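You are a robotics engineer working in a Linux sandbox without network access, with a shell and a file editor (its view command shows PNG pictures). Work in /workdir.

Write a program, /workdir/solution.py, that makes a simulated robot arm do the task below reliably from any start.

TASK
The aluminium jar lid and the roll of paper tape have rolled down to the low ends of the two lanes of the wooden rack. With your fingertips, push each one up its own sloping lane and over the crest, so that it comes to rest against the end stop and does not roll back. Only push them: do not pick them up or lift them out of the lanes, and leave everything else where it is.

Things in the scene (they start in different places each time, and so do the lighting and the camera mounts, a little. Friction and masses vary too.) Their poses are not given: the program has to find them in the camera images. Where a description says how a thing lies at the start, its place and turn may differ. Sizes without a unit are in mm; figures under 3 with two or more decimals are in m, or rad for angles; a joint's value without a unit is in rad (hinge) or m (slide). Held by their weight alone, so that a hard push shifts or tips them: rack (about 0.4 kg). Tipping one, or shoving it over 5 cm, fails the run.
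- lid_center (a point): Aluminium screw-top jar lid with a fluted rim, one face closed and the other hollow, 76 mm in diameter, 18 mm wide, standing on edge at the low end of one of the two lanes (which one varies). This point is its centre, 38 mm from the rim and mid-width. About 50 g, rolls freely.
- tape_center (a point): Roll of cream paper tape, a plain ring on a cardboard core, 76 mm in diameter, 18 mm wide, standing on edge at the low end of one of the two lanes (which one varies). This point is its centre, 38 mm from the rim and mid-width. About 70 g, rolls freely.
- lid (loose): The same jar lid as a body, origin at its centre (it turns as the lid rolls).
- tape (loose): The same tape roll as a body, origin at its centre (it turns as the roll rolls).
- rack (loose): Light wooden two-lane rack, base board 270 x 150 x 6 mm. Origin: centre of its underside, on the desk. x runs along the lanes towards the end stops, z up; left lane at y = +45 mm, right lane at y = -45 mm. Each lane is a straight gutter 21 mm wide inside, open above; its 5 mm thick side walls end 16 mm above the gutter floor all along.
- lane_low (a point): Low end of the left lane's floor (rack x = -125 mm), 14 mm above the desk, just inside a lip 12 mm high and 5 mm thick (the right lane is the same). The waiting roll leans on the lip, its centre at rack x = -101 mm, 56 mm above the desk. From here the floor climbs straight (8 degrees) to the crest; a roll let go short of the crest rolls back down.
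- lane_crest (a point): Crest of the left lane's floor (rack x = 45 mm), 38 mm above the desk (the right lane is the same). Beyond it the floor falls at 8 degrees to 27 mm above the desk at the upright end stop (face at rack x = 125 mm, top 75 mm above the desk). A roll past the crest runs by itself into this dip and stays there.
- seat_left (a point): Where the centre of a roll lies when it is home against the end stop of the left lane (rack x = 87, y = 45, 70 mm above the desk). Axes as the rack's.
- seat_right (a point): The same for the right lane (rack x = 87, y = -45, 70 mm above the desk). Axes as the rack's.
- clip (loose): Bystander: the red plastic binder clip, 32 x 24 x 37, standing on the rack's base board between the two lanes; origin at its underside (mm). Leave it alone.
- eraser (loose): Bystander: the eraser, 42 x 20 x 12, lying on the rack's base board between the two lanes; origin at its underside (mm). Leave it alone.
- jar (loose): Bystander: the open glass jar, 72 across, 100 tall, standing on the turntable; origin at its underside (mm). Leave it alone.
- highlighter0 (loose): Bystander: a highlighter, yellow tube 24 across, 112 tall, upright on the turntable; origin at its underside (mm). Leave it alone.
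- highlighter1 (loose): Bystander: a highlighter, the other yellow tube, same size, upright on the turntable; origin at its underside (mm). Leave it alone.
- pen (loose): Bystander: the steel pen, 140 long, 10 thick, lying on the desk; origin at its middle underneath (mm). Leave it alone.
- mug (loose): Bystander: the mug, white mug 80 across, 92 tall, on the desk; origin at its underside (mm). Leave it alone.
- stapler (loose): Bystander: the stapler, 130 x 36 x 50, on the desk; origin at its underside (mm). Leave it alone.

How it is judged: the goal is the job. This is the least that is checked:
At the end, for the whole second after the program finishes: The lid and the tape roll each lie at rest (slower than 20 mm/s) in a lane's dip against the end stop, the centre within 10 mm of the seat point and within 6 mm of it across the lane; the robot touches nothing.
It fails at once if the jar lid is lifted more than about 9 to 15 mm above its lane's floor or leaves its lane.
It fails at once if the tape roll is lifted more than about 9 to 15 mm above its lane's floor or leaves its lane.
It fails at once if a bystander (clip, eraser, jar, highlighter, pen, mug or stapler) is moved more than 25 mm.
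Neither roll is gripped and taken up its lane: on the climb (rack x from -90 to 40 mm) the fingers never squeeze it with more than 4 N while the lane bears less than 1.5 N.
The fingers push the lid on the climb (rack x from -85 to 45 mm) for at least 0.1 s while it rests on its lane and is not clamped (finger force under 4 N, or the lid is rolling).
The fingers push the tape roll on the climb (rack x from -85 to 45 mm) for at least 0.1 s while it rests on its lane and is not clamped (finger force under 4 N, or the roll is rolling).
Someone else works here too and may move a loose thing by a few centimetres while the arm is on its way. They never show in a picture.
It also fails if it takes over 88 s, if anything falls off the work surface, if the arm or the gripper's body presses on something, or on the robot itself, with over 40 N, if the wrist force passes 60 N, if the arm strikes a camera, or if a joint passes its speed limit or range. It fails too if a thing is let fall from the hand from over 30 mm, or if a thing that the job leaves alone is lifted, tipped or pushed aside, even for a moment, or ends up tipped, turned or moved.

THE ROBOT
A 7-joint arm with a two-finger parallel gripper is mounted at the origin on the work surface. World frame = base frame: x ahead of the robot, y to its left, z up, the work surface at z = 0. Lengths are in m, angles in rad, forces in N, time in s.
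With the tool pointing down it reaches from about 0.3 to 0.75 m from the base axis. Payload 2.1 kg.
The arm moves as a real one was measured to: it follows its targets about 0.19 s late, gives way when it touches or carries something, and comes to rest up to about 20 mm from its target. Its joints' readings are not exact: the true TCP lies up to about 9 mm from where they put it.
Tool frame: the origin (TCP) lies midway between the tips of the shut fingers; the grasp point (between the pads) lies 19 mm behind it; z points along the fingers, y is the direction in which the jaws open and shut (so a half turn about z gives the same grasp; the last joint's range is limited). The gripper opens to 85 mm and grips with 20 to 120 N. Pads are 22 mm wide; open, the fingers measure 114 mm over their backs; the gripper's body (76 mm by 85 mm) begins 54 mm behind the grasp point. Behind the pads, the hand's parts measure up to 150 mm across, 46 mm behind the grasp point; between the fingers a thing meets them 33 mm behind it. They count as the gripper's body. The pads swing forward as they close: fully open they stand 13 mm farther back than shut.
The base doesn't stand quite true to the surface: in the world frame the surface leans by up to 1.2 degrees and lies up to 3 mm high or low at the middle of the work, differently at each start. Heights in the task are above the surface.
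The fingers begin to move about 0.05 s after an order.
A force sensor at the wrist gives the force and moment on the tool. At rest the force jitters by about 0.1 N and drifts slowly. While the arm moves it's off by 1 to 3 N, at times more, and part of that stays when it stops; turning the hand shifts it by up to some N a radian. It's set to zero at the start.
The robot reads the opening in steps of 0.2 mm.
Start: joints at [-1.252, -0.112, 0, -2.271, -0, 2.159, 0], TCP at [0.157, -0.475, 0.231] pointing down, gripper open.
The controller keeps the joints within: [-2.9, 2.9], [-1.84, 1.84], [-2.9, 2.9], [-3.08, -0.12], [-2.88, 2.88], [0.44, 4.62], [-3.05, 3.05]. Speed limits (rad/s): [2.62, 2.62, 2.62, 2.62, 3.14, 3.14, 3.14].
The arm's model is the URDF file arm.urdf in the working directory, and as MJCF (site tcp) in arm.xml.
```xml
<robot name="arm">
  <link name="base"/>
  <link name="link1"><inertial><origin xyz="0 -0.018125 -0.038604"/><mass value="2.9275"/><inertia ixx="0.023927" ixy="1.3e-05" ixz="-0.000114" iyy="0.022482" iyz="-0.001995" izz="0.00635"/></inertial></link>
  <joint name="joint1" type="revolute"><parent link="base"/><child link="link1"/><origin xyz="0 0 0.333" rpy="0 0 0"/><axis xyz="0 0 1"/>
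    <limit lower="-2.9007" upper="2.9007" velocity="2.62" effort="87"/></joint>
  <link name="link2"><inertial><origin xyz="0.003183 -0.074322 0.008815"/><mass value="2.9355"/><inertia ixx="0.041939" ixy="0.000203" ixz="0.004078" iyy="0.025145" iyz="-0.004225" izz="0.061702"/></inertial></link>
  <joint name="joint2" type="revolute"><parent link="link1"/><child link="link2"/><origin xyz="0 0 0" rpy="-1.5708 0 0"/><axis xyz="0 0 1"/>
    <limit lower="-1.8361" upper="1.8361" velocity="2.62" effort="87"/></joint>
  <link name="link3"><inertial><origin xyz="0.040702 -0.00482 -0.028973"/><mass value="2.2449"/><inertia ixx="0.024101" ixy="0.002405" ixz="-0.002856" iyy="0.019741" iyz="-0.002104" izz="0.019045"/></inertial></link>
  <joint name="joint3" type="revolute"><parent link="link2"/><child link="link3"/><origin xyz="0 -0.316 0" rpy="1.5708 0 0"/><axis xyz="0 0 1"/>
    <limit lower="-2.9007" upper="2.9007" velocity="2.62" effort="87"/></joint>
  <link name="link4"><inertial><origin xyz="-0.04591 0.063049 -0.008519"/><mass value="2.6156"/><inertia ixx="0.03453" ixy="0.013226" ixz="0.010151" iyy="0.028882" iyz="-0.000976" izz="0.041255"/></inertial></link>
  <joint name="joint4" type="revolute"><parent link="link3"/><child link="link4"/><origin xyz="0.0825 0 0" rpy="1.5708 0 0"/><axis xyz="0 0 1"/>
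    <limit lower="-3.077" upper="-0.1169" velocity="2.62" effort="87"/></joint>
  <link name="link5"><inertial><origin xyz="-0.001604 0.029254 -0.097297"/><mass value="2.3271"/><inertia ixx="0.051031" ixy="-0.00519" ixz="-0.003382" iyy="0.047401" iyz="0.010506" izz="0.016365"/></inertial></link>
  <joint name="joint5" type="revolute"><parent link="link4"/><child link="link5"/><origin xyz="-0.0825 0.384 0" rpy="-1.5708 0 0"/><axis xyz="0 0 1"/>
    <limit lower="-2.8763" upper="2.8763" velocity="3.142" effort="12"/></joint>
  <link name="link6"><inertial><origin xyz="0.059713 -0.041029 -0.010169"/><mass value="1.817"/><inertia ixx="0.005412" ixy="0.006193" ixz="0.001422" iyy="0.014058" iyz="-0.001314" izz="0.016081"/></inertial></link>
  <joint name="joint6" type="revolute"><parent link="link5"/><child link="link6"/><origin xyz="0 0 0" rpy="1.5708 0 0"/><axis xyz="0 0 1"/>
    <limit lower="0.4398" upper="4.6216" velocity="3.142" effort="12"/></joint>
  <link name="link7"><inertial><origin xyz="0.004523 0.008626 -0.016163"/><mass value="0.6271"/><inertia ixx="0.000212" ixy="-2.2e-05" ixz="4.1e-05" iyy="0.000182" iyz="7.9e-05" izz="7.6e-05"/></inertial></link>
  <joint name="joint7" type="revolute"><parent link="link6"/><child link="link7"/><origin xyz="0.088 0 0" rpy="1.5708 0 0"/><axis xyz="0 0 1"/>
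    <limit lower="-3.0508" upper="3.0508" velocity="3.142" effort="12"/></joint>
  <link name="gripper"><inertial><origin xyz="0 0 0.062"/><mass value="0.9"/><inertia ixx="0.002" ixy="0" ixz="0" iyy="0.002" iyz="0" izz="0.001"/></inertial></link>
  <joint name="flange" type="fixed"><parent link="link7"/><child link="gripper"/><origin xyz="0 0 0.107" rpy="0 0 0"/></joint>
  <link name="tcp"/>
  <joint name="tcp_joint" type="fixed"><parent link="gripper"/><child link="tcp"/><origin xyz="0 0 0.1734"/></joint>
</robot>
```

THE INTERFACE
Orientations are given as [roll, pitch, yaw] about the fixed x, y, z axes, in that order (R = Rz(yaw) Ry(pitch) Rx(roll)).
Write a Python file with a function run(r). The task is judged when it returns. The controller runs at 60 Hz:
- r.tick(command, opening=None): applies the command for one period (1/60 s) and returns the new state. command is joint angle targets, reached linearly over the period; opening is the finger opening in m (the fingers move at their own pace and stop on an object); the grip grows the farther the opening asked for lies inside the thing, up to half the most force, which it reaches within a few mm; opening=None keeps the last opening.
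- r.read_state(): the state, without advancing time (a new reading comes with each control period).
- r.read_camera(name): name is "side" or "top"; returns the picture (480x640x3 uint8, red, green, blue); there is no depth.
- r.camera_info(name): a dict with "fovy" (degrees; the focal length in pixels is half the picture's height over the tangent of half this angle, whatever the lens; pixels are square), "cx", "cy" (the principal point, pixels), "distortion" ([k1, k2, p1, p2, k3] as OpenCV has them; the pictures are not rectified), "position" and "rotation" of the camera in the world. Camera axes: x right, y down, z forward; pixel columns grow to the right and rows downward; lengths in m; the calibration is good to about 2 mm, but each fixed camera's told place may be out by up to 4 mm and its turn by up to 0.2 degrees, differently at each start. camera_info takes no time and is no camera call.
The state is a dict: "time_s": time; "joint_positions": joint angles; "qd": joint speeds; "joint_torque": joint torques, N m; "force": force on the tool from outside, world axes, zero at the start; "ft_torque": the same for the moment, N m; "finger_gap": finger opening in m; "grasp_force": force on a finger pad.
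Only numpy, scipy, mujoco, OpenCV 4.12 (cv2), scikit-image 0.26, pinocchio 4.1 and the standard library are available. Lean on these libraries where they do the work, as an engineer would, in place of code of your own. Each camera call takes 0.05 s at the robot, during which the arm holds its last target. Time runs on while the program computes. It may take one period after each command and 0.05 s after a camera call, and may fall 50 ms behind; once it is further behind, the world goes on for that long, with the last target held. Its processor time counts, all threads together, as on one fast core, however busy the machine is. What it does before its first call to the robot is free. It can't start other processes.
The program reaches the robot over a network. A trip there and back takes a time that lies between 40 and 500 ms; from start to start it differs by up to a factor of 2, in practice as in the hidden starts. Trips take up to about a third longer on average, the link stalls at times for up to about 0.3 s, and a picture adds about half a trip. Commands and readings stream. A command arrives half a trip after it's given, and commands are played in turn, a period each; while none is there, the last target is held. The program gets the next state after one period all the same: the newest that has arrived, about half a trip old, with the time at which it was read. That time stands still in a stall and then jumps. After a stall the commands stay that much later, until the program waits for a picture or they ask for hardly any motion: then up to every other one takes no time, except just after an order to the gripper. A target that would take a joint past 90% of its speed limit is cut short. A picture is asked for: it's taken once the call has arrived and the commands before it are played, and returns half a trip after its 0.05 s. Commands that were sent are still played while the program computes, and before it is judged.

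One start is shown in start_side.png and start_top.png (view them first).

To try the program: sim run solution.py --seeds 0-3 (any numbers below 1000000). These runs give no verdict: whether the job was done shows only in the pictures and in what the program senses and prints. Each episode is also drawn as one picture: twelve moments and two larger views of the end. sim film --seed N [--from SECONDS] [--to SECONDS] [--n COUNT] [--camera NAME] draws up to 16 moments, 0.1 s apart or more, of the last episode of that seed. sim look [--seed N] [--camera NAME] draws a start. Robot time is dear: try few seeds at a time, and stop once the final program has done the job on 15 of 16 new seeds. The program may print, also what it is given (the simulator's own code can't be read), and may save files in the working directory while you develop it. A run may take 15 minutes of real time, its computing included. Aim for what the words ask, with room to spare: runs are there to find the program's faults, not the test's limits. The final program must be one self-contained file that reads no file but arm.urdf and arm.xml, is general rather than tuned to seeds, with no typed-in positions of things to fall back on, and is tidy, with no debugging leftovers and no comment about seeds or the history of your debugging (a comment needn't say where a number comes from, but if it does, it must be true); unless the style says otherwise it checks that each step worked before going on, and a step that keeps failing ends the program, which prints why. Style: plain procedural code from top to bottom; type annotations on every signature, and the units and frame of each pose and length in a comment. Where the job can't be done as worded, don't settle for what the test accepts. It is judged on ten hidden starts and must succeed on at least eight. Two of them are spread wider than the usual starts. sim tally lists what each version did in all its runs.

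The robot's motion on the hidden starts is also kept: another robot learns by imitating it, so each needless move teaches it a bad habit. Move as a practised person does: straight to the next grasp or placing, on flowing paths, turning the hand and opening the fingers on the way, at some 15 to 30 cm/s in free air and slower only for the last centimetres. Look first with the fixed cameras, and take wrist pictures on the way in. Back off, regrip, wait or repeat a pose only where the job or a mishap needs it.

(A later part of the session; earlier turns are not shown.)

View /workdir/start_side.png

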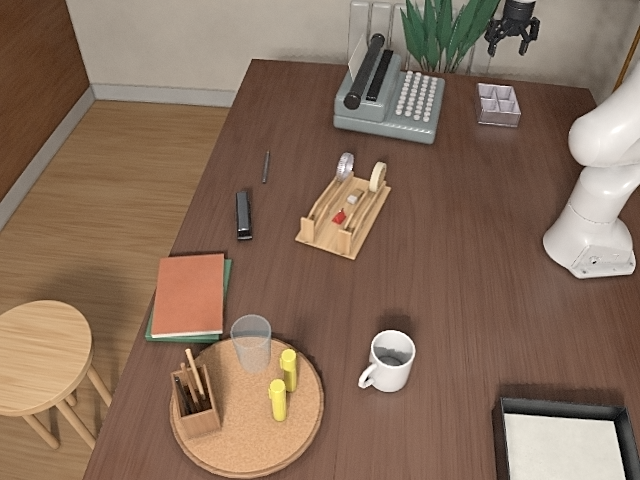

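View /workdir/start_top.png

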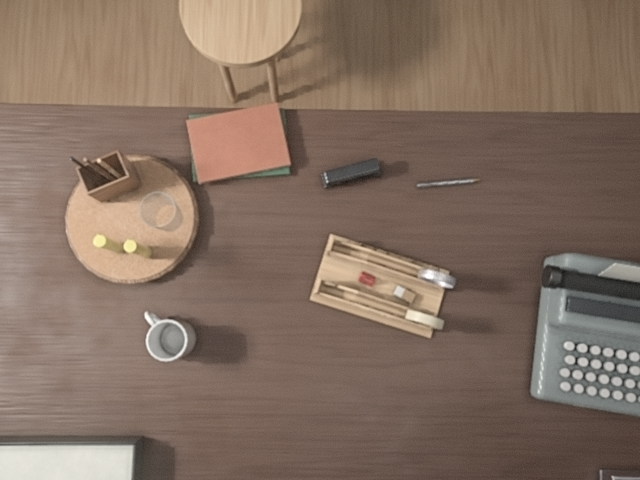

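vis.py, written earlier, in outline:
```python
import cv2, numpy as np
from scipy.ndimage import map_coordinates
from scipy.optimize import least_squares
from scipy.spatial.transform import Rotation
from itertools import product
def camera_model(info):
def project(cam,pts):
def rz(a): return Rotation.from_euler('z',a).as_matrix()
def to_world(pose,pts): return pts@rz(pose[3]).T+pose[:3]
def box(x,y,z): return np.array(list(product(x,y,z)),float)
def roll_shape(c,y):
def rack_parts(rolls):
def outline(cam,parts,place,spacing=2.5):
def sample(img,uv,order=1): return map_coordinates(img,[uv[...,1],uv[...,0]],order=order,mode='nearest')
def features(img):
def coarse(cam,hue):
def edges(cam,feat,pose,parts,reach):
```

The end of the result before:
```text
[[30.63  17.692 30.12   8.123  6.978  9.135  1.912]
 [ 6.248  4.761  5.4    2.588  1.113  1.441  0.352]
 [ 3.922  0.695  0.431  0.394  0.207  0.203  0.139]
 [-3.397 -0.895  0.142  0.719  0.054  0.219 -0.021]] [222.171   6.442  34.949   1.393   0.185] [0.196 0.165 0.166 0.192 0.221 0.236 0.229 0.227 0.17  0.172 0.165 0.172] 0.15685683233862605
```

```bash
cd /workdir; cat > tw.py <<'E'
from vis import *
import pickle,glob
rows=[]
for f in sorted(glob.glob('data/g*'))[2:]:
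    d=pickle.load(open(f,'rb')); r=[]
    for n,c in (('top',(470,230)),('side',(310,10))):
        cam=camera_model(d[n+'_info'])
        im=cv2.resize(d[n][c[1]:c[1]+200,c[0]:c[0]+170,::-1],None,fx=4,fy=4,interpolation=cv2.INTER_CUBIC)
        for z,col in((0,(0,255,0)),(.1,(0,0,255))):
          for x in np.arange(.3,.71,.05):
            for y in(-.3,-.35,-.4):
                u=project(cam,np.array([[x,y,z]]))[0]; cv2.circle(im,tuple(((u-c+.5)*4).astype(int).tolist()),3,col,-1)
        r.append(im)
    rows.append(np.hstack(r))
cv2.imwrite('m2.png',np.vstack(rows))
E
python tw.py
```

View /workdir/m2.png

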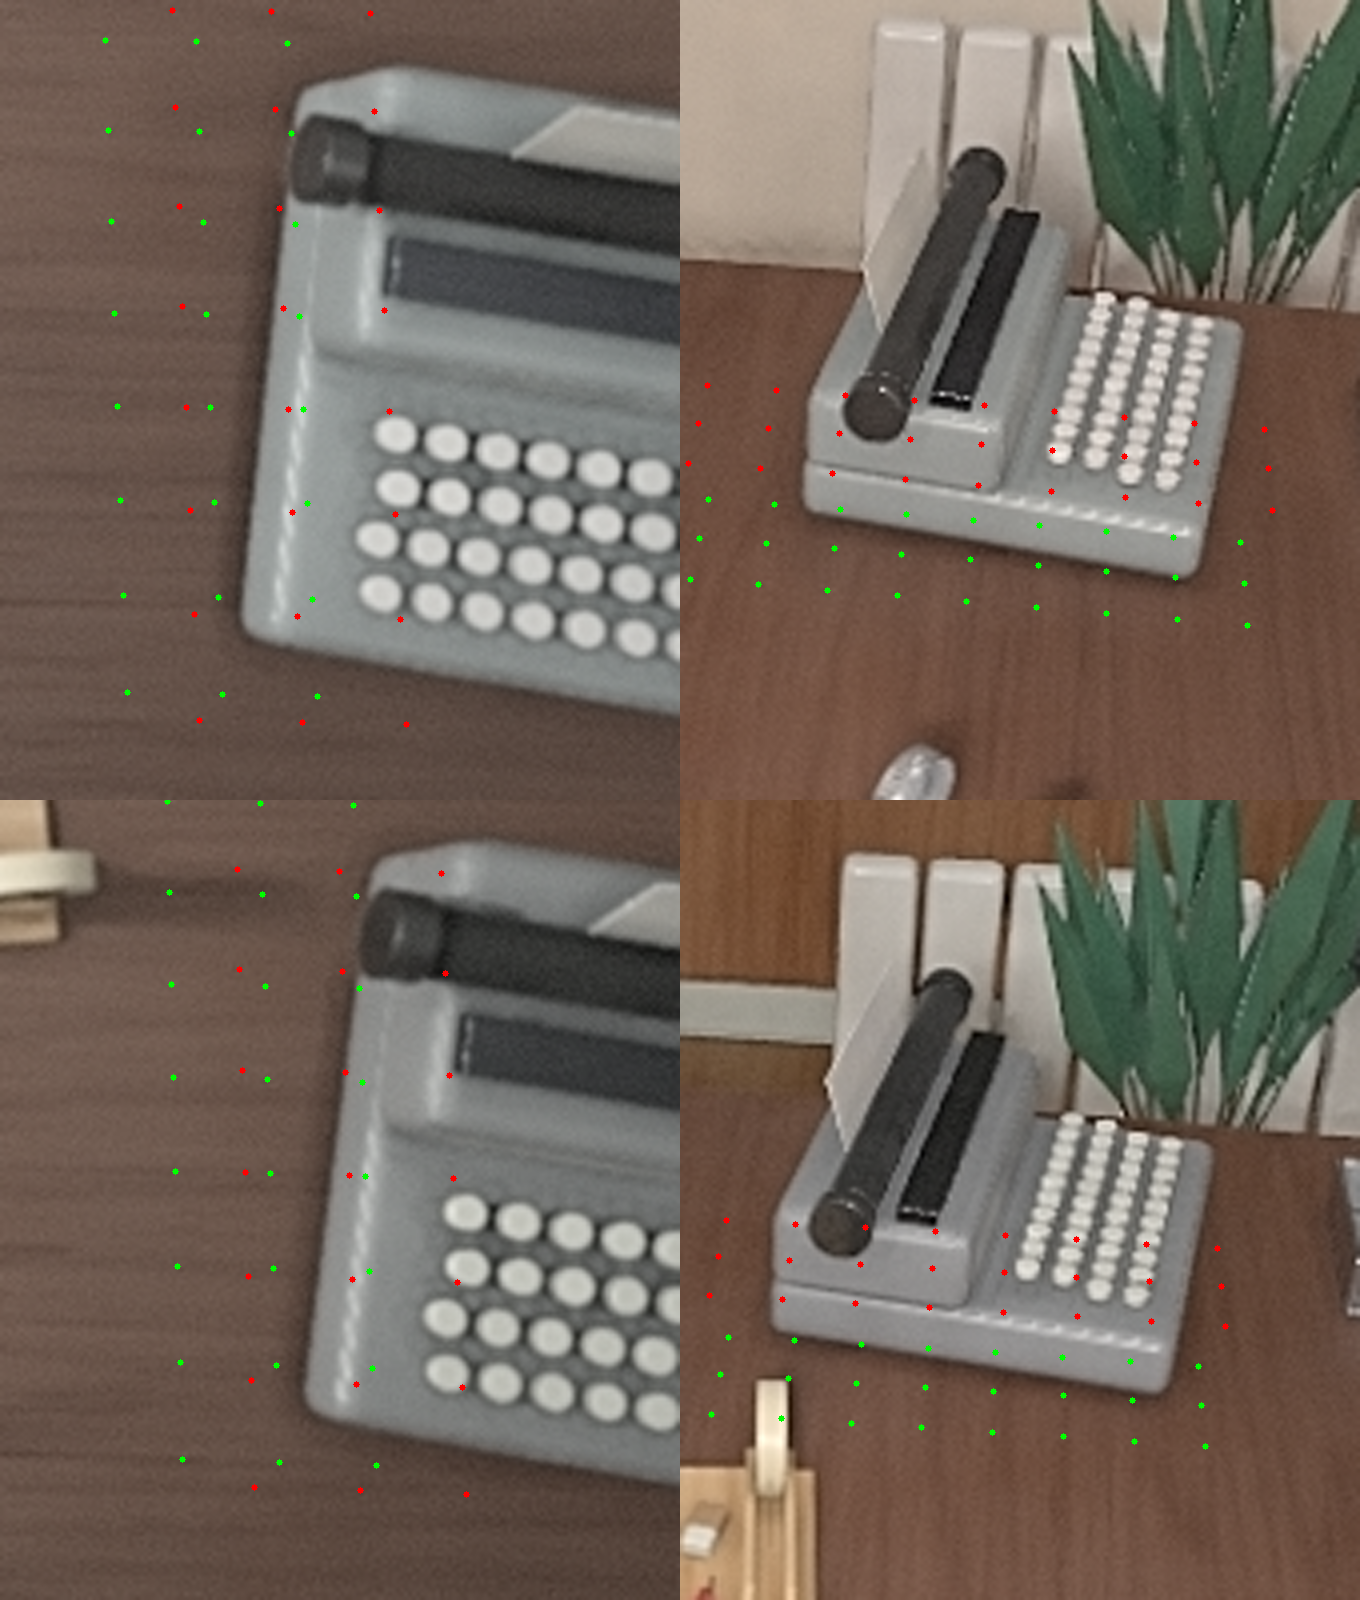

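```bash
cd /workdir; cat > solution.py <<'E'
"""Push the jar lid and the tape roll up their lanes and over the crest.

Units are m, rad, s and N unless a comment says otherwise. Frames:
  world: the robot's base frame.
  rack:  origin under the board's centre, x towards the end stops, z up.
  tool:  origin between the fingertips, z along the fingers, y across the jaws.
A rack pose is [x, y, z, yaw] of the rack frame in the world frame.
"""
from itertools import product
from typing import Any, Callable

import cv2
import mujoco
import numpy as np
from scipy.ndimage import map_coordinates
from scipy.optimize import least_squares
from scipy.spatial.transform import Rotation

Array = np.ndarray
Record = dict[str, Any]

# The rack and the rolls (m, rack frame).
LANES = (0.045, -0.045)  # y of the left and the right lane
SLOPE = np.tan(np.radians(8))  # rise per length of the climb
RADIUS = 0.038
WAITING = (-0.101, 0.056)  # x, z of a roll's centre at the low end
SEATED = (0.087, 0.070)  # x, z of a roll's centre against the end stop

# The push (m, rack frame; places are those of the TCP).
GAP = 0.008  # opening that widens the fingertips, but that no roll fits into
LEAN = np.radians(10)  # fingers point forward, so that they meet the rim just below its middle
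WALL_CLEARANCE = 0.016  # fingertips above the lane's walls
STAGE_X, STAGE_Z = -0.180, 0.075  # behind the roll, in sight of the side camera
ENTRY_X = -0.165  # where the fingertips join the lane's slope
RELEASE_X = 0.016  # the roll's centre is then midway between crest and seat
OVER_Z = 0.125  # clears the rolls
FREE_SPEED, PUSH_SPEED = 0.26, 0.08  # m/s
FORCE_LIMIT = 10.0  # N; a roll needs less than 1 N
TRIES = 3  # pushes per lane

# The arm's servo, fitted to logged motion: springs and dampers at the joints and at the flange.
DT = 1 / 60
JOINT_STIFFNESS = np.array([30.6, 17.7, 30.1, 8.1, 7.0, 9.1, 1.9])  # N m/rad
JOINT_DAMPING = np.array([6.2, 4.8, 5.4, 2.6, 1.1, 1.4, 0.35])  # N m s/rad
JOINT_FRICTION = np.array([0.52, 0.70, 0.43, 0.39, 0.21, 0.20, 0.14])  # N m
JOINT_BIAS = np.array([0.0, -0.90, 0.14, 0.72, 0.05, 0.22, -0.02])  # N m
FLANGE_STIFFNESS = np.repeat([222.0, 6.4], 3)  # N/m, N m/rad
FLANGE_DAMPING = np.repeat([35.0, 1.4], 3)  # N s/m, N m s/rad
TRIM_GAIN, TRIM_LIMIT = 1.0, 0.015  # 1/s, m: feedback on the distance from the path

MODEL = mujoco.MjModel.from_xml_path("arm.xml")
DATA = mujoco.MjData(MODEL)


# ---------------------------------------------------------------- geometry

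def yaw_matrix(yaw: float) -> Array:
    """Rotation by yaw (rad) about z."""
    return Rotation.from_euler("z", yaw).as_matrix()


def to_world(rack: Array, points: Array) -> Array:
    """Rack-frame points (m) in the world frame."""
    return np.asarray(points) @ yaw_matrix(rack[3]).T + rack[:3]


def to_rack(rack: Array, points: Array) -> Array:
    """World points (m) in the rack frame."""
    return (points - rack[:3]) @ yaw_matrix(rack[3])


def corners(xs: tuple, ys: tuple, zs: tuple) -> Array:
    """All points with the given coordinates (m, in the caller's frame)."""
    return np.array(list(product(xs, ys, zs)))


def rim(centre: tuple, ys: tuple, angles: Array) -> Array:
    """Points on the rim of a roll with centre x, z (m, rack frame); angles from +x towards +z."""
    return np.array([[centre[0] + RADIUS * np.cos(a), y, centre[1] + RADIUS * np.sin(a)]
                     for a in angles for y in ys])


def rack_shape(centres: list) -> list[Array]:
    """Convex parts of the rack with a roll at centre x, z in each lane (m, rack frame)."""
    parts = [corners((-0.135, 0.135), (-0.075, 0.075), (0.0, 0.006))]
    for y, centre in zip(LANES, centres):
        sides = (y - 0.0155, y + 0.0155)
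        walls = [corners((x,), sides, (0.006, top))
                 for x, top in ((-0.127, 0.030), (0.045, 0.054), (0.125, 0.043))]
        parts += [np.vstack(walls), corners((0.125, 0.130), sides, (0.006, 0.075)),
                  rim(centre, (y - 0.009, y + 0.009), np.radians(np.arange(0, 360, 18)))]
    return parts


def lane_point(x: float, y: float) -> Array:
    """TCP at pushing height over the climb (m, rack frame)."""
    return np.array([x, y, 0.030 + (x + 0.125) * SLOPE + WALL_CLEARANCE])


# ---------------------------------------------------------------- vision

def camera_model(info: Record) -> Record:
    """Intrinsics (pixels) and the camera's pose (m, world frame)."""
    focal = 240 / np.tan(np.radians(info["fovy"]) / 2)
    return {"matrix": np.array([[focal, 0, info["cx"]], [0, focal, info["cy"]], [0, 0, 1]]),
            "distortion": np.array(info["distortion"], float),
            "position": np.array(info["position"], float),
            "rotation": Rotation.from_euler("xyz", info["rotation"]).as_matrix()}


def project(camera: Record, points: Array) -> Array:
    """Pixels (column, row) of world points (m)."""
    local = (points - camera["position"]) @ camera["rotation"]
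    zero = np.zeros(3)
    return cv2.projectPoints(local, zero, zero, camera["matrix"], camera["distortion"])[0][:, 0]


def sample(image: Array, pixels: Array) -> Array:
    """Interpolated values of a one-channel image at pixels (column, row)."""
    return map_coordinates(image, [pixels[..., 1], pixels[..., 0]], order=1, mode="nearest")


def rack_cues(picture: Array) -> tuple[Array, Array]:
    """Brightness, and a hue that ignores shadows; rack and rolls exceed the desk in both."""
    red, green, blue = cv2.split(np.log(picture.astype(np.float32) + 8))
    return green, cv2.GaussianBlur(2 * green - red - blue, (0, 0), 0.8)


def outline(camera: Record, parts: list[Array], place: Callable) -> tuple[Array, Array]:
    """Points on the silhouette (m, the parts' frame) and their outward normals in the picture.

    place takes points from the parts' frame to the world frame.
    """
    mask = np.zeros((480, 640), np.uint8)
    points, normals = [], []
    for part in parts:
        pixels = project(camera, place(part)).astype(np.float32)
        hull = cv2.convexHull(pixels, returnPoints=False)[:, 0]
        cv2.fillConvexPoly(mask, np.round(pixels[hull] * 16).astype(np.int32), 1, shift=4)
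        for i, j in zip(hull, np.roll(hull, -1)):
            edge = pixels[j] - pixels[i]
            length = np.hypot(*edge)
            count = round(length / 2.5)
            for k in range(count):
                points.append(part[i] + (k + 0.5) / count * (part[j] - part[i]))
                normals.append([edge[1] / length, -edge[0] / length])
    points, normals = np.array(points), np.array(normals)
    free = sample(mask, project(camera, place(points)) + 2 * normals) == 0
    return points[free], normals[free]


def fit_outline(camera: Record, cues: tuple[Array, Array], parts: list[Array],
                place: Callable, guess: Array) -> tuple[Array, float]:
    """Parameters for which place(parameters, points) puts the silhouette on the picture's edges.

    Both cues fall from the thing to its background: the first gives the edge, the second
    confirms it. Also returns the share of the silhouette found within a pixel.
    """
    sharp, soft = cues
    for reach in (7.0, 4.0, 2.5):  # pixels searched on either side
        points, normals = outline(camera, parts, lambda p: place(guess, p))
        steps = np.arange(-reach, reach + 0.1, 0.25)
        out = normals[:, None]
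        line = project(camera, place(guess, points))[:, None] + steps[:, None] * out
        drop = sample(sharp, line - 0.75 * out) - sample(sharp, line + 0.75 * out)
        trust = (sample(soft, line - 2.5 * out) - sample(soft, line + 2.5 * out)) / 0.1
        strength = drop * np.clip(trust, 0, 1)
        best = strength.argmax(axis=1)
        found = (strength.max(axis=1) > 0.08) & (best > 0) & (best < len(steps) - 1)
        if found.sum() < 10:
            return guess, 0.0
        edges = line[found, best[found]]
        fit = least_squares(
            lambda v: ((project(camera, place(v, points[found])) - edges) * normals[found]).sum(1),
            guess, loss="cauchy", f_scale=reach / 4, x_scale="jac", max_nfev=8)
        guess = fit.x
    return guess, float((np.abs(fit.fun) < 1).sum() / len(points))


def fit_rack(camera: Record, cues: tuple[Array, Array], guess: Array,
             centres: list) -> tuple[Array, float]:
    """Rack pose near guess (m, rad, world frame), and the share of its outline that was found."""
    flat, share = fit_outline(camera, cues, rack_shape(centres),
                              lambda v, p: to_world(np.insert(v, 2, 0.0), p), guess[[0, 1, 3]])
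    return np.insert(flat, 2, 0.0), share


def search_board(camera: Record, hue: Array, middle: Array, span: float, yaws: Array) -> Array:
    """Rough rack pose (m, rad, world frame) within span (m) of middle (m, world x, y)."""
    cell, half = 0.005, 36  # m per cell of the plan view; cells from a template's middle to its edge
    reach = round(span / cell) + half
    offsets = np.arange(-reach, reach + 1) * cell
    x, y = np.meshgrid(middle[0] + offsets, middle[1] + offsets)
    plan = sample(hue, project(camera, np.c_[x.ravel(), y.ravel(), np.full(x.size, 0.006)]))
    plan = np.clip((plan - np.median(plan)) / 0.12, 0, 1).astype(np.float32).reshape(x.shape)
    u, v = np.meshgrid(*[np.arange(-half, half + 1) * cell] * 2)
    matches = []
    for yaw in yaws:
        beyond = np.maximum(np.abs(u * np.cos(yaw) + v * np.sin(yaw)) - 0.135,
                            np.abs(v * np.cos(yaw) - u * np.sin(yaw)) - 0.075)
        board, desk = (beyond < 0) & (beyond > -0.03), (beyond > 0) & (beyond < 0.02)
        template = (board / board.sum() - desk / desk.sum()).astype(np.float32)
        _, score, _, (i, j) = cv2.minMaxLoc(cv2.matchTemplate(plan, template, cv2.TM_CCORR))
        matches.append((score, x[0, i + half], y[j + half, 0], 0.0, yaw))
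    return np.array(max(matches)[1:])


def find_rack(r: Any) -> tuple[Array, Record]:
    """Rack pose (m, rad, world frame) from both cameras, and the side camera tied to that pose."""
    top, side = (camera_model(r.camera_info(name)) for name in ("top", "side"))
    centres = [WAITING, WAITING]
    for _ in range(TRIES):
        top_cues, side_cues = (rack_cues(r.read_camera(name)) for name in ("top", "side"))
        rough = search_board(top, top_cues[1], top["position"][:2], 0.3, np.radians(range(0, 180, 5)))
        from_side, side_share = max((fit_rack(side, side_cues, rough + [0, 0, 0, turn], centres)
                                     for turn in (0.0, np.pi)), key=lambda fit: fit[1])
        from_top, top_share = fit_rack(top, top_cues, np.r_[rough[:3], from_side[3]], centres)
        if min(side_share, top_share) > 0.5 and np.linalg.norm((from_top - from_side)[:2]) < 0.025:
            rack = 0.7 * from_top + 0.3 * from_side
            side["position"] += (rack - from_side)[:3]
            return rack, side
    raise RuntimeError("the cameras do not show the rack with both rolls at its low end")


# ---------------------------------------------------------------- motion

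def tcp_pose(joints: Array) -> tuple[Array, Array]:
    """TCP position (m) and rotation in the world frame; leaves DATA at these joint angles."""
    DATA.qpos[:] = joints
    mujoco.mj_kinematics(MODEL, DATA)
    mujoco.mj_comPos(MODEL, DATA)
    return DATA.site("tcp").xpos.copy(), DATA.site("tcp").xmat.reshape(3, 3).copy()


def jacobian(point: Array) -> Array:
    """Jacobian, at DATA's joint angles, of the hand's point that lies at point (m, world frame)."""
    result = np.zeros((6, 7))
    mujoco.mj_jac(MODEL, DATA, result[:3], result[3:], point, MODEL.body("gripper").id)
    return result


def solve_joints(joints: Array, position: Array, rotation: Array) -> Array:
    """Joint angles next to joints that put the TCP at position (m) and rotation (world frame)."""
    for _ in range(2):
        at, facing = tcp_pose(joints)
        error = np.r_[position - at, Rotation.from_matrix(rotation @ facing.T).as_rotvec()]
        jac = jacobian(at)
        joints = joints + jac.T @ np.linalg.solve(jac @ jac.T + 1e-4 * np.eye(6), error)
    return joints


def step(r: Any, arm: Record, position: Array, rotation: Array) -> None:
    """One period towards a TCP pose (m, world frame), leading the servo by its lag and friction."""
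    joints = solve_joints(arm["joints"], position, rotation)
    speed = (joints - arm["joints"]) / DT
    at, _ = tcp_pose(joints)
    flange = jacobian(DATA.body("gripper").xpos)
    inertial = np.zeros(7)
    mujoco.mj_forward(MODEL, DATA)
    mujoco.mj_mulM(MODEL, DATA, inertial, (speed - arm["speed"]) / DT)
    sliding = np.clip(arm["sliding"] + speed * DT / 0.004, -1, 1)  # friction turns over 4 mrad
    torque = (inertial + JOINT_DAMPING * speed + flange.T @ (FLANGE_DAMPING * (flange @ speed))
              + JOINT_FRICTION * sliding + JOINT_BIAS)
    stiffness = np.diag(JOINT_STIFFNESS) + flange.T @ (FLANGE_STIFFNESS[:, None] * flange)
    lead = np.linalg.solve(stiffness, torque)
    trim = np.linalg.pinv(jacobian(at)) @ np.r_[arm["trim"], 0, 0, 0]
    state = r.tick(joints + lead + trim, GAP)

    # Readings come late, so they are compared with the nearest point of the recent path.
    trail = np.vstack([arm["trail"][-60:], position])
    misses = trail - tcp_pose(state["joint_positions"])[0]
    miss = misses[np.linalg.norm(misses, axis=1).argmin()]
    if state["time_s"] > arm["state"]["time_s"]:
        elapsed = min(state["time_s"] - arm["state"]["time_s"], 3 * DT)
        arm["trim"] = np.clip(arm["trim"] + TRIM_GAIN * elapsed * miss, -TRIM_LIMIT, TRIM_LIMIT)
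    arm.update(joints=joints, speed=speed, sliding=sliding, trail=trail, state=state)


def timed_path(points: Array, speeds: list[float]) -> Array:
    """A position per period through points (m, world frame) at a speed (m/s) for each leg.

    Smoothing over half a second rounds the corners and eases the start and the stop.
    """
    times = np.r_[0, np.cumsum(np.linalg.norm(np.diff(points, axis=0), axis=1) / speeds)]
    window = np.hanning(33)[1:-1]
    margin = (len(window) - 1) * DT
    ticks = np.arange(-margin, times[-1] + margin + DT, DT)
    return np.column_stack([np.convolve(np.interp(ticks, times, axis), window / window.sum(), "valid")
                            for axis in points.T])


def push_rotation(rack: Array, present: Array) -> Array:
    """Tool rotation (world frame) with the jaws across the lanes, the way round nearer to present."""
    along = np.array([np.sin(LEAN), 0.0, -np.cos(LEAN)])
    across = np.array([0.0, 1.0, 0.0])
    rotation = yaw_matrix(rack[3]) @ np.column_stack([np.cross(across, along), across, along])
    return rotation if rotation[:, 1] @ present[:, 1] > 0 else rotation * [-1, -1, 1]


def move(r: Any, arm: Record, rack: Array, points: list, speeds: list[float]) -> bool:
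    """Flow through points (m, rack frame), turning the hand on the way; False if it meets something."""
    start, facing = tcp_pose(arm["joints"])
    path = timed_path(np.vstack([start, to_world(rack, points)]), speeds)
    turn = Rotation.from_matrix(push_rotation(rack, facing) @ facing.T).as_rotvec()
    rest_force = arm["state"]["force"]
    for position, share in zip(path, np.linspace(0, 1, len(path))):
        eased = share ** 2 * (3 - 2 * share)
        step(r, arm, position, Rotation.from_rotvec(eased * turn).as_matrix() @ facing)
        if np.linalg.norm(arm["state"]["force"] - rest_force) > FORCE_LIMIT:
            return False
    return True


def run(r: Any) -> None:
    rack, side = find_rack(r)
    state = r.read_state()
    joints = np.array(state["joint_positions"])
    arm = {"joints": joints, "speed": np.zeros(7), "sliding": np.zeros(7), "trim": np.zeros(3),
           "trail": tcp_pose(joints)[0][None], "state": state}
    print(rack)
    for i,y in enumerate(LANES):
        stage=np.array([STAGE_X,y,STAGE_Z]); here=to_rack(rack,tcp_pose(arm['joints'])[0])
        if i==0:
            d=(here-stage)*[1,1,0]; pts=[stage+.06*d/np.linalg.norm(d)+[0,0,.06],stage]
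        else: pts=[[-.04,.7*LANES[0],OVER_Z],[-.15,y,OVER_Z],stage]
        move(r,arm,rack,pts,[FREE_SPEED]*(len(pts)-1)+[.18])
        p=r.read_camera('side'); step(r,arm,*tcp_pose(arm['joints']))
        move(r,arm,rack,[lane_point(ENTRY_X,y),lane_point(RELEASE_X,y)],[.1,PUSH_SPEED])
    move(r,arm,rack,[[-.04,y,OVER_Z]],[.2]); r.read_camera('side'); step(r,arm,*tcp_pose(arm['joints']))
E
cat > tail.py <<'E'

_run=run
def run(r):
    import pickle,time
    log=[];pics=[];cur={}
    g=globals(); _step=g['step']
    def st(r_,arm,p,R):
        _step(r_,arm,p,R); log.append(dict(ref=p,s=arm['state'],trim=arm['trim'],rack=cur.get('rack'),mv=cur.get('n'),q=arm['joints'],u=cur['u']))
    _move=g['move']
    def mv(r_,arm,rack,*a,**k):
        cur['rack']=rack.copy(); cur['n']=cur.get('n',0)+1; return _move(r_,arm,rack,*a,**k)
    g['step']=st; g['move']=mv
    class P:
        def __getattr__(s,n): return getattr(r,n)
        def tick(s,u,o=None): cur['u']=u; return r.tick(u,o)
        def read_camera(s,n):
            im=r.read_camera(n); pics.append((n,im,len(log),r.read_state())); return im
    info={n:r.camera_info(n) for n in('top','side')}
    try: _run(P())
    finally:
        name='data/r_%d.pkl'%int(info['top']['position'][0]*1e6); print(name)
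        pickle.dump(dict(log=log,pics=pics,info=info),open(name,'wb'))
E
cat > dev.sh <<'E'
cat solution.py tail.py > dev.py; sim run dev.py --seeds $1
E
cat > trk.py <<'E'
from solution import *
import pickle,sys
np.set_printoptions(precision=1,suppress=True,linewidth=170)
for f in sys.argv[2:]:
    d=pickle.load(open(f,'rb')); print(f,[(p[2],round(p[3]['time_s'],2)) for p in d['pics']])
    for k,l in enumerate(d['log']):
        if k%int(sys.argv[1])==0:
            p=to_rack(l['rack'],tcp_pose(l['s']['joint_positions'])[0]); 
            print(k,l['mv'],round(l['s']['time_s'],2),to_rack(l['rack'],l['ref'])*1e3,p*1e3,'dz %.1f'%((p[2]-lane_point(p[0],0)[2])*1e3),l['trim']*1e3,l['s']['force']@yaw_matrix(l['rack'][3]))
E
sh dev.sh 0-3
```

```text
seed 0: ran (14.72 s, 0.09 s of it while the program computed)
  peaks (forces smoothed over 0.04 s; joint_speed as a share of its limit): {'wrist_N': 2.37, 'joint_speed': 0.33}
  printed:
    [0.56871439 0.03632983 0.         0.98453212]
    data/r_463363.pkl
seed 1: ran (14.77 s, 0.1 s of it while the program computed)
  peaks (forces smoothed over 0.04 s; joint_speed as a share of its limit): {'wrist_N': 2.49, 'joint_speed': 0.44}
  printed:
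    [ 0.51528874 -0.0418933   0.          2.11302192]
    data/r_468221.pkl
seed 2: ran (15.19 s, 0.08 s of it while the program computed)
  peaks (forces smoothed over 0.04 s; joint_speed as a share of its limit): {'wrist_N': 2.35, 'joint_speed': 0.38}
  printed:
    [0.5339297  0.08420891 0.         1.07739942]
    data/r_453273.pkl
seed 3: ran (15.04 s, 0.1 s of it while the program computed)
  peaks (forces smoothed over 0.04 s; joint_speed as a share of its limit): {'wrist_N': 2.44, 'joint_speed': 0.49}
  printed:
    [ 0.63448217 -0.0970379   0.          1.66364725]
    data/r_446512.pkl
seed 0 drawn, picture: /workdir/pics/film_11_0.png
seed 1 drawn, picture: /workdir/pics/film_11_1.png
seed 2 drawn, picture: /workdir/pics/film_11_2.png
seed 3 drawn, picture: /workdir/pics/film_11_3.png
4 run
```

```bash
cd /workdir; python trk.py 12 data/r_463363.pkl data/r_446512.pkl
```

View /workdir/pics/film_11_0.png

```text
data/r_463363.pkl [(0, 0.22), (0, 0.53), (157, 3.57), (450, 8.76), (698, 13.23)]
0 1 0.64 [-652.3   62.3  227.6] [-652.3   62.3  227.6] dz 255.7 [-0.  0. -0.] [-0.   0.1  0.2]
12 1 0.84 [-647.4   62.1  226.6] [-652.3   62.3  227.6] dz 255.7 [-0.  0. -0.] [-0.  -0.1 -0.1]
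24 1 1.05 [-613.8   60.9  219. ] [-650.6   62.2  226.9] dz 254.8 [-0.  0.  0.] [-1.7  0.1  0.7]
36 1 1.25 [-563.5   59.   207.7] [-612.    61.3  217.3] dz 239.8 [ 0.1 -0.   0.2] [-1.   0.4  0.1]
48 1 1.44 [-512.8   57.2  196.3] [-554.6   58.2  206.4] dz 220.8 [ 0.1 -0.1  0.3] [-0.  -0.9 -0.3]
60 1 1.65 [-462.1   55.3  184.9] [-505.1   57.4  195.8] dz 203.2 [ 0.1 -0.1  0. ] [0.7 0.1 1. ]
72 1 1.85 [-411.4   53.5  173.5] [-455.6   55.9  184.5] dz 184.9 [ 0.1 -0.2 -0.1] [ 0.4 -1.1 -0.4]
84 1 2.05 [-360.7   51.6  162.1] [-404.3   54.3  173.2] dz 166.4 [ 0.3 -0.3 -0.4] [ 0.9 -1.5  0.3]
96 1 2.25 [-310.    49.8  150.7] [-354.    53.1  162.5] dz 148.6 [ 0.6 -0.3 -0.7] [ 0.3 -1.2  0.8]
108 1 2.45 [-260.8   48.   138.5] [-303.7   51.5  152.2] dz 131.3 [ 0.9 -0.7 -1.2] [ 0.8 -0.3  0.1]
120 1 2.65 [-224.8   46.6  119. ] [-254.3   50.3  136.5] dz 108.7 [ 1.2 -1.  -1.5] [ 0.8 -1.4  0.5]
132 1 2.84 [-199.    45.7   94.1] [-221.5   49.7  116. ] dz 83.5 [ 1.6 -1.4 -1.5] [ 0.5 -1.1  0.6]
144 1 3.05 [-182.4   45.1   77.4] [-198.2   47.9   88.4] dz 52.7 [ 2.3 -1.4 -1.2] [-1.  -1.5  0.6]
156 1 3.25 [-180.   45.   75.] [-179.9   45.8   72.4] dz 34.1 [ 2.8 -1.2 -0.8] [ 0.8 -1.3 -0.5]
168 2 3.77 [-179.6   45.    74. ] [-177.    40.7   75.2] dz 36.5 [ 1.5 -1.3 -0.9] [-0.  -0.9  0.1]
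180 2 3.97 [-175.2   45.    63.8] [-177.    41.1   74.6] dz 35.9 [ 0.6 -1.2 -1.1] [-0.2 -1.1  0.4]
192 2 4.16 [-166.8   45.    47.6] [-174.1   42.7   64.1] dz 25.0 [-0.1 -1.2 -1.2] [-1.3 -2.2  0.6]
204 2 4.37 [-153.9   45.    42.2] [-164.4   45.2   43.3] dz 2.8 [-0.3 -1.1 -1.3] [-0.1 -0.6 -0.9]
216 2 4.57 [-138.1   45.    44.2] [-153.1   44.    40.4] dz -1.6 [-0.2 -1.  -0.7] [-0.1 -1.5 -0.4]
228 2 4.77 [-122.3   45.    46.4] [-136.9   42.4   45. ] dz 0.7 [-0.6 -0.8 -0.7] [-1.6 -1.1  0.7]
240 2 4.97 [-106.4   45.    48.6] [-122.2   43.    46.9] dz 0.5 [-1.  -0.5 -0.8] [-0.7 -1.4  0.9]
252 2 5.16 [-90.6  45.   50.8] [-107.6   44.2   48.8] dz 0.3 [-1.1 -0.3 -0.9] [-1.7 -0.8 -0.4]
264 2 5.36 [-74.7  45.   53.1] [-91.7  44.7  51. ] dz 0.4 [-1.2 -0.2 -0.9] [-0.6 -1.1  1. ]
276 2 5.57 [-58.9  45.   55.3] [-75.3  45.1  53.2] dz 0.2 [-1.2 -0.2 -1. ] [-1.3 -1.2  1. ]
288 2 5.76 [-43.1  45.   57.5] [-60.2  45.2  55.1] dz 0.0 [-1.1 -0.1 -1. ] [-1.  -1.6  0.7]
300 2 5.96 [-27.2  45.   59.7] [-44.5  45.2  57.2] dz -0.1 [-1.1 -0.2 -1. ] [-0.4 -1.4  0.7]
312 2 6.16 [-11.4  45.   62. ] [-28.7  45.2  59.3] dz -0.2 [-1.1 -0.3 -1. ] [-0.8 -0.9  0.8]
324 2 6.35 [ 4.3 45.  64.2] [-13.7  45.1  61.3] dz -0.3 [-1.1 -0.3 -0.9] [-0.9 -1.1  1. ]
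336 2 6.57 [14.6 45.  65.6] [ 3.9 45.2 63.6] dz -0.5 [-1.1 -0.4 -0.8] [-0.9 -1.1 -0. ]
348 2 6.76 [16.  45.  65.8] [15.3 45.5 64.7] dz -1.0 [-1.  -0.4 -0.7] [ 0.4 -1.1  0.5]
360 3 6.97 [13.5 44.4 68.5] [14.7 44.6 64.4] dz -1.3 [-1.  -0.5 -0.5] [-0.4 -1.2  0.3]
372 3 7.16 [-8.1 39.2 91.2] [14.3 44.2 64.7] dz -0.9 [-1.1 -0.4 -0.2] [ 1.1 -0.5 -0.1]
384 3 7.37 [-44.5  25.8 119. ] [-6.6 38.7 90.9] dz 28.2 [-1.2 -0.3 -0.2] [ 1.4 -1.4 -0.5]
396 3 7.56 [-86.   -0.5 125. ] [-49.6  24.1 128.7] dz 72.1 [-1.4 -0.6 -0.8] [ 0.3 -0.9  2.1]
408 3 7.76 [-127.8  -29.1  123.9] [-94.    2.  127.3] dz 76.9 [-0.6 -0.7 -2.1] [ 0.  -0.1  0.5]
420 3 7.96 [-158.4  -43.9  108.4] [-133.5  -28.5  123.3] dz 78.5 [ 0.5 -0.6 -2.1] [-0.1 -1.4  0.6]
432 3 8.17 [-175.1  -45.    83.1] [-164.2  -44.9  106.3] dz 65.8 [ 0.9 -0.3 -2.5] [-1.3 -1.   1.3]
444 3 8.37 [-179.9  -45.    75.1] [-175.   -44.6   75.2] dz 36.2 [ 0.6 -0.4 -2.4] [-1.1 -1.1 -1.4]
456 4 8.87 [-180.   -45.    74.9] [-179.5  -45.9   70.5] dz 32.2 [ 0.4 -0.7 -1.5] [ 0.  -1.2  0.3]
468 4 9.06 [-177.7  -45.    69.7] [-179.5  -45.9   70.5] dz 32.2 [ 0.3 -0.5 -0.9] [-0.  -1.1  0.2]
480 4 9.28 [-170.6  -45.    53.8] [-179.2  -45.9   66.8] dz 28.4 [ 0.3 -0.2 -0.8] [-0.3 -1.4  1.5]
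492 4 9.45 [-159.9  -45.    42.8] [-173.3  -44.    51.2] dz 12.0 [ 0.6  0.3 -0.5] [-0.  -1.3  0.7]
504 4 9.68 [-144.7  -45.    43.2] [-159.1  -43.7   38.3] dz -2.9 [1.2 0.4 0.2] [-0.3 -1.8  0.1]
516 4 9.86 [-128.9  -45.    45.5] [-145.7  -47.4   43. ] dz -0.1 [1.  0.5 0.6] [-0.9 -0.8  0.6]
528 4 10.07 [-113.   -45.    47.7] [-130.2  -48.    46. ] dz 0.7 [0.5 0.9 0.4] [-0.  -1.2  0. ]
540 4 10.28 [-97.2 -45.   49.9] [-114.4  -46.3   47.3] dz -0.2 [0.2 1.1 0.4] [-1.1 -1.1  0.4]
552 4 10.47 [-81.3 -45.   52.1] [-99.2 -45.9  49.5] dz -0.2 [-0.   1.2  0.4] [ 0.3 -1.5  0.4]
564 4 10.68 [-65.5 -45.   54.4] [-82.5 -45.2  51.7] dz -0.2 [-0.1  1.3  0.5] [-0.5 -1.5  1. ]
576 4 10.88 [-49.7 -45.   56.6] [-66.8 -45.2  54. ] dz -0.1 [-0.1  1.3  0.5] [-0.8 -1.4  0.3]
588 4 11.07 [-33.8 -45.   58.8] [-51.8 -45.2  56.2] dz -0.1 [-0.1  1.3  0.5] [-0.1 -1.7 -0. ]
600 4 11.27 [-18. -45.  61.] [-36.  -45.2  58.4] dz -0.1 [-0.2  1.3  0.6] [-0.5 -1.2  0.6]
612 4 11.47 [ -2.1 -45.   63.3] [-20.2 -45.1  60.5] dz -0.2 [-0.2  1.3  0.6] [-0.6 -1.4 -0.5]
624 4 11.66 [ 11.6 -45.   65.2] [ -5.1 -45.   62.6] dz -0.2 [-0.2  1.3  0.6] [-0.5 -1.7  0.9]
636 4 11.88 [ 15.9 -45.   65.8] [ 12.  -44.5  64.7] dz -0.6 [-0.2  1.3  0.7] [-0.3 -1.2  0.1]
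648 5 12.07 [ 15.7 -45.   66.1] [ 17.7 -44.7  65.2] dz -0.8 [-0.2  1.1  0.8] [ 0.2 -1.6  0.2]
660 5 12.28 [  6.5 -45.   75.9] [ 16.1 -45.7  64.9] dz -1.0 [-0.4  1.   1. ] [-0.  -1.2  0.1]
672 5 12.47 [-18.2 -45.  101.9] [ 13.8 -46.6  67.5] dz 2.0 [-0.5  1.1  1.1] [ 2.2 -0.7 -1. ]
684 5 12.68 [-37.  -45.  121.8] [-13.  -46.3  98.4] dz 36.7 [-0.8  1.2  1. ] [-0.6 -1.2 -0. ]
696 5 12.88 [-40. -45. 125.] [-40.7 -46.3 127.4] dz 69.6 [-1.1  1.3  0.7] [-1.3 -0.9  1.7]
data/r_446512.pkl [(0, 0.23), (0, 0.56), (161, 3.69), (454, 8.98), (702, 13.53)]
0 1 0.68 [-329.5  511.3  227.7] [-329.5  511.3  227.7] dz 210.4 [ 0.  0. -0.] [0.1 0.  0.1]
12 1 0.87 [-328.   506.6  226.6] [-329.5  511.3  227.7] dz 210.4 [-0. -0. -0.] [ 0.1 -0.1  0. ]
24 1 1.07 [-317.7  474.5  219.3] [-329.4  510.6  227.6] dz 210.4 [-0.  0. -0.] [-0.4  1.2 -0.1]
36 1 1.27 [-302.4  426.6  208.5] [-319.9  482.   222.2] dz 203.6 [-0.   0.  -0.2] [-0.3  1.7  0. ]
48 1 1.48 [-286.8  378.1  197.5] [-299.8  424.2  206.9] dz 185.5 [ 0.  -0.1 -0.2] [-0.  -2.  -0.3]
60 1 1.68 [-271.3  329.7  186.5] [-284.   380.   195.3] dz 171.7 [ 0.4 -0.7  0.2] [-0.5 -0.4  0.2]
72 1 1.88 [-255.8  281.3  175.6] [-271.5  332.9  186.5] dz 161.1 [ 0.5 -1.   0.5] [-0.9 -0.2 -1.1]
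84 1 2.08 [-240.3  232.9  164.6] [-256.3  283.   175.7] dz 148.1 [ 0.4 -1.1  0.6] [0.5 1.  0.2]
96 1 2.27 [-224.7  184.5  153.7] [-241.4  235.4  165. ] dz 135.3 [ 0.4 -1.   0.6] [ 0.  -1.1 -0.2]
108 1 2.48 [-209.3  136.4  142.5] [-225.5  187.6  154.1] dz 122.2 [ 0.3 -1.1  0.7] [-0.4 -0.   0. ]
120 1 2.66 [-196.6   96.9  126.2] [-211.5  143.8  144.4] dz 110.5 [ 0.3 -1.1  0.7] [ 0.  -1.  -1.5]
132 1 2.87 [-188.2   70.7  102. ] [-197.2   98.5  130. ] dz 94.1 [ 0.1 -1.2  0.6] [-0.1 -1.2 -0. ]
144 1 3.08 [-181.8   50.6   80.8] [-188.3   74.5  103.6] dz 66.5 [-0.  -1.4  0.5] [-0.8  1.9  0.1]
156 1 3.27 [-180.    45.    75.1] [-182.5   52.2   80.4] dz 42.5 [ 0.3 -1.3  0.7] [ 0.1 -0.8 -1. ]
168 2 3.82 [-179.9   45.    74.8] [-183.4   43.3   74.8] dz 37.0 [ 0.  -0.8  0.8] [ 0.  -0.2 -0. ]
180 2 4.02 [-177.2   45.    68.7] [-183.1   43.2   74.8] dz 36.9 [-0.4 -0.2  0.9] [ 0.1 -0.  -0.2]
192 2 4.22 [-169.9   45.    52.4] [-181.6   42.5   70.8] dz 32.8 [-0.8  0.4  1. ] [-0.6 -0.9  0.7]
204 2 4.42 [-158.7   45.    42.5] [-172.2   43.4   51. ] dz 11.7 [-1.3  0.9  1.3] [ 0.4 -0.1 -0.3]
216 2 4.62 [-143.4   45.    43.4] [-160.7   43.8   36.7] dz -4.3 [-1.6  1.3  2.1] [ 0.1  0.5 -0.5]
228 2 4.83 [-127.6   45.    45.6] [-147.2   43.9   39.6] dz -3.3 [-1.9  1.3  3.2] [-0.2  0.1 -0.5]
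240 2 5.03 [-111.7   45.    47.9] [-130.1   45.2   47.1] dz 1.9 [-2.   1.3  3.2] [-0.7 -0.8 -0.1]
252 2 5.21 [-95.9  45.   50.1] [-114.6   45.5   50. ] dz 2.5 [-1.9  1.4  2.7] [-1.1  0.2 -0.2]
264 2 5.42 [-80.   45.   52.3] [-97.2  45.9  52. ] dz 2.1 [-1.8  1.4  2.2] [-0.5 -0.2  0.3]
276 2 5.62 [-64.2  45.   54.5] [-81.2  45.8  53.9] dz 1.7 [-1.6  1.4  1.9] [-0.8 -0.4  0.2]
288 2 5.82 [-48.3  45.   56.8] [-65.8  45.8  55.7] dz 1.3 [-1.4  1.4  1.6] [-0.8 -0.6 -0.1]
300 2 6.02 [-32.5  45.   59. ] [-49.9  45.8  57.6] dz 1.0 [-1.3  1.4  1.3] [-0.7 -0.  -0.4]
312 2 6.22 [-16.6  45.   61.2] [-34.1  45.7  59.6] dz 0.8 [-1.1  1.4  1.1] [-0.7  0.7  0.1]
324 2 6.42 [-0.8 45.  63.5] [-17.6  45.7  61.8] dz 0.7 [-1.   1.4  1. ] [-0.9 -0.3 -0.3]
336 2 6.62 [12.4 45.  65.3] [-1.5 45.9 63.8] dz 0.5 [-0.8  1.3  0.8] [ 0.4 -0.2  0.1]
348 2 6.83 [16.  45.  65.8] [14.4 46.  65.4] dz -0.2 [-0.6  1.4  0.8] [ 0.3  0.2 -0.6]
360 3 7.02 [15.5 44.9 66.4] [18.5 46.  65.9] dz -0.3 [-0.4  1.   0.8] [-0.3  0.2 -0.2]
372 3 7.22 [ 1.7 41.6 80.9] [18.4 46.  65.9] dz -0.3 [-0.2  0.6  0.8] [-0.6  0.1 -0.6]
384 3 7.42 [-31.7  31.7 112. ] [12.3 43.8 74.7] dz 9.5 [-0.   0.2  0.6] [ 2.5  0.3 -2.2]
396 3 7.62 [-71.9   9.2 124.6] [-24.6  35.1 113.9] dz 53.8 [ 0.2 -0.5  0. ] [-0.4 -0.5  0.4]
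408 3 7.82 [-114.4  -20.2  124.8] [-56.4  24.5 133.8] dz 78.2 [ 1.1 -0.6 -1.8] [-0.4  1.6  2.2]
420 3 8.02 [-150.1  -41.3  116. ] [-97.9  -4.  121.3] dz 71.5 [ 1.8 -0.2 -2.5] [-0.4  0.6  0.1]
432 3 8.22 [-170.8  -45.    90.3] [-136.1  -26.4  108.2] dz 63.8 [ 2.8  0.4 -0.4] [ 0.2  0.8 -0.8]
444 3 8.43 [-179.5  -45.    75.9] [-163.9  -45.3   93.6] dz 53.0 [ 3.7 -0.5  0.9] [-1.3 -0.8  0.8]
456 4 9.03 [-180.  -45.   75.] [-182.   -49.    76.1] dz 38.1 [ 3.5 -0.8  1. ] [ 0.3 -0.1 -0.5]
468 4 9.22 [-179.   -45.    72.7] [-181.7  -48.6   74.4] dz 36.3 [ 2.7 -0.5  1. ] [-0.   0.  -0.4]
480 4 9.43 [-173.3  -45.    59.6] [-181.7  -48.7   73.4] dz 35.4 [ 1.9 -0.2  1.2] [0.1 0.4 0.4]
492 4 9.63 [-164.1  -45.    44.9] [-178.2  -48.9   60.6] dz 22.1 [1.  0.3 1.5] [-0.1  0.5  0.6]
504 4 9.82 [-150.   -45.    42.5] [-168.   -47.7   40.2] dz 0.2 [0.4 1.  2. ] [-0.2  0.4 -0.7]
516 4 10.03 [-134.2  -45.    44.7] [-154.1  -48.8   35.6] dz -6.3 [-0.4  1.3  3.4] [ 0.3  0.2 -1.4]
528 4 10.22 [-118.3  -45.    46.9] [-137.3  -47.5   44.5] dz 0.2 [-1.   1.2  4. ] [-0.5 -0.3  0.5]
540 4 10.43 [-102.5  -45.    49.2] [-119.6  -46.    48.2] dz 1.4 [-1.4  1.2  3.7] [-0.4  0.8 -0.4]
552 4 10.63 [-86.6 -45.   51.4] [-104.   -44.8   49.8] dz 0.8 [-1.4  1.3  3.5] [-0.5  0.4 -0.7]
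564 4 10.82 [-70.8 -45.   53.6] [-89.1 -44.4  51.6] dz 0.6 [-1.3  1.3  3.4] [ 0.1 -0.1  0.2]
576 4 11.03 [-54.9 -45.   55.8] [-71.4 -44.3  54.1] dz 0.6 [-1.2  1.4  3.2] [-0.4  0.2 -0.2]
588 4 11.22 [-39.1 -45.   58.1] [-56.2 -44.3  56.3] dz 0.6 [-1.1  1.4  3.2] [-0.   0.1  0.3]
600 4 11.43 [-23.2 -45.   60.3] [-42.3 -44.   58.4] dz 0.7 [-0.9  1.5  3. ] [-0.3 -0.1 -0.3]
612 4 11.63 [ -7.4 -45.   62.5] [-29.  -43.9  60.2] dz 0.7 [-0.7  1.5  2.9] [-0.9 -0.   0.1]
624 4 11.83 [  7.8 -45.   64.7] [-12.8 -44.1  62.2] dz 0.4 [-0.5  1.6  2.8] [-0.4 -0.  -0.6]
636 4 12.03 [ 15.5 -45.   65.7] [  3.9 -44.4  64.4] dz 0.3 [-0.4  1.6  2.7] [-0.3 -0.2 -0.6]
648 5 12.22 [ 16.  -45.   65.8] [ 16.7 -44.5  66.1] dz 0.2 [-0.3  1.6  2.7] [0.5 0.4 0.2]
660 5 12.43 [ 11.6 -45.   70.4] [ 18.3 -44.6  66.4] dz 0.3 [-0.1  1.2  2.6] [-0.1 -0.  -0.3]
672 5 12.63 [ -9.3 -45.   92.5] [ 18.2 -44.7  66.7] dz 0.6 [-0.   0.7  2.4] [-0.  -0.  -0.6]
684 5 12.83 [-32.7 -45.  117.3] [  7.4 -44.6  80.1] dz 15.5 [0.1 0.3 2. ] [ 0.8  0.3 -1.6]
696 5 12.99 [-39.9 -45.  124.9] [-20.8 -44.3 108. ] dz 47.3 [ 0.2 -0.1  1.7] [-0.2 -0.5  0.7]
```

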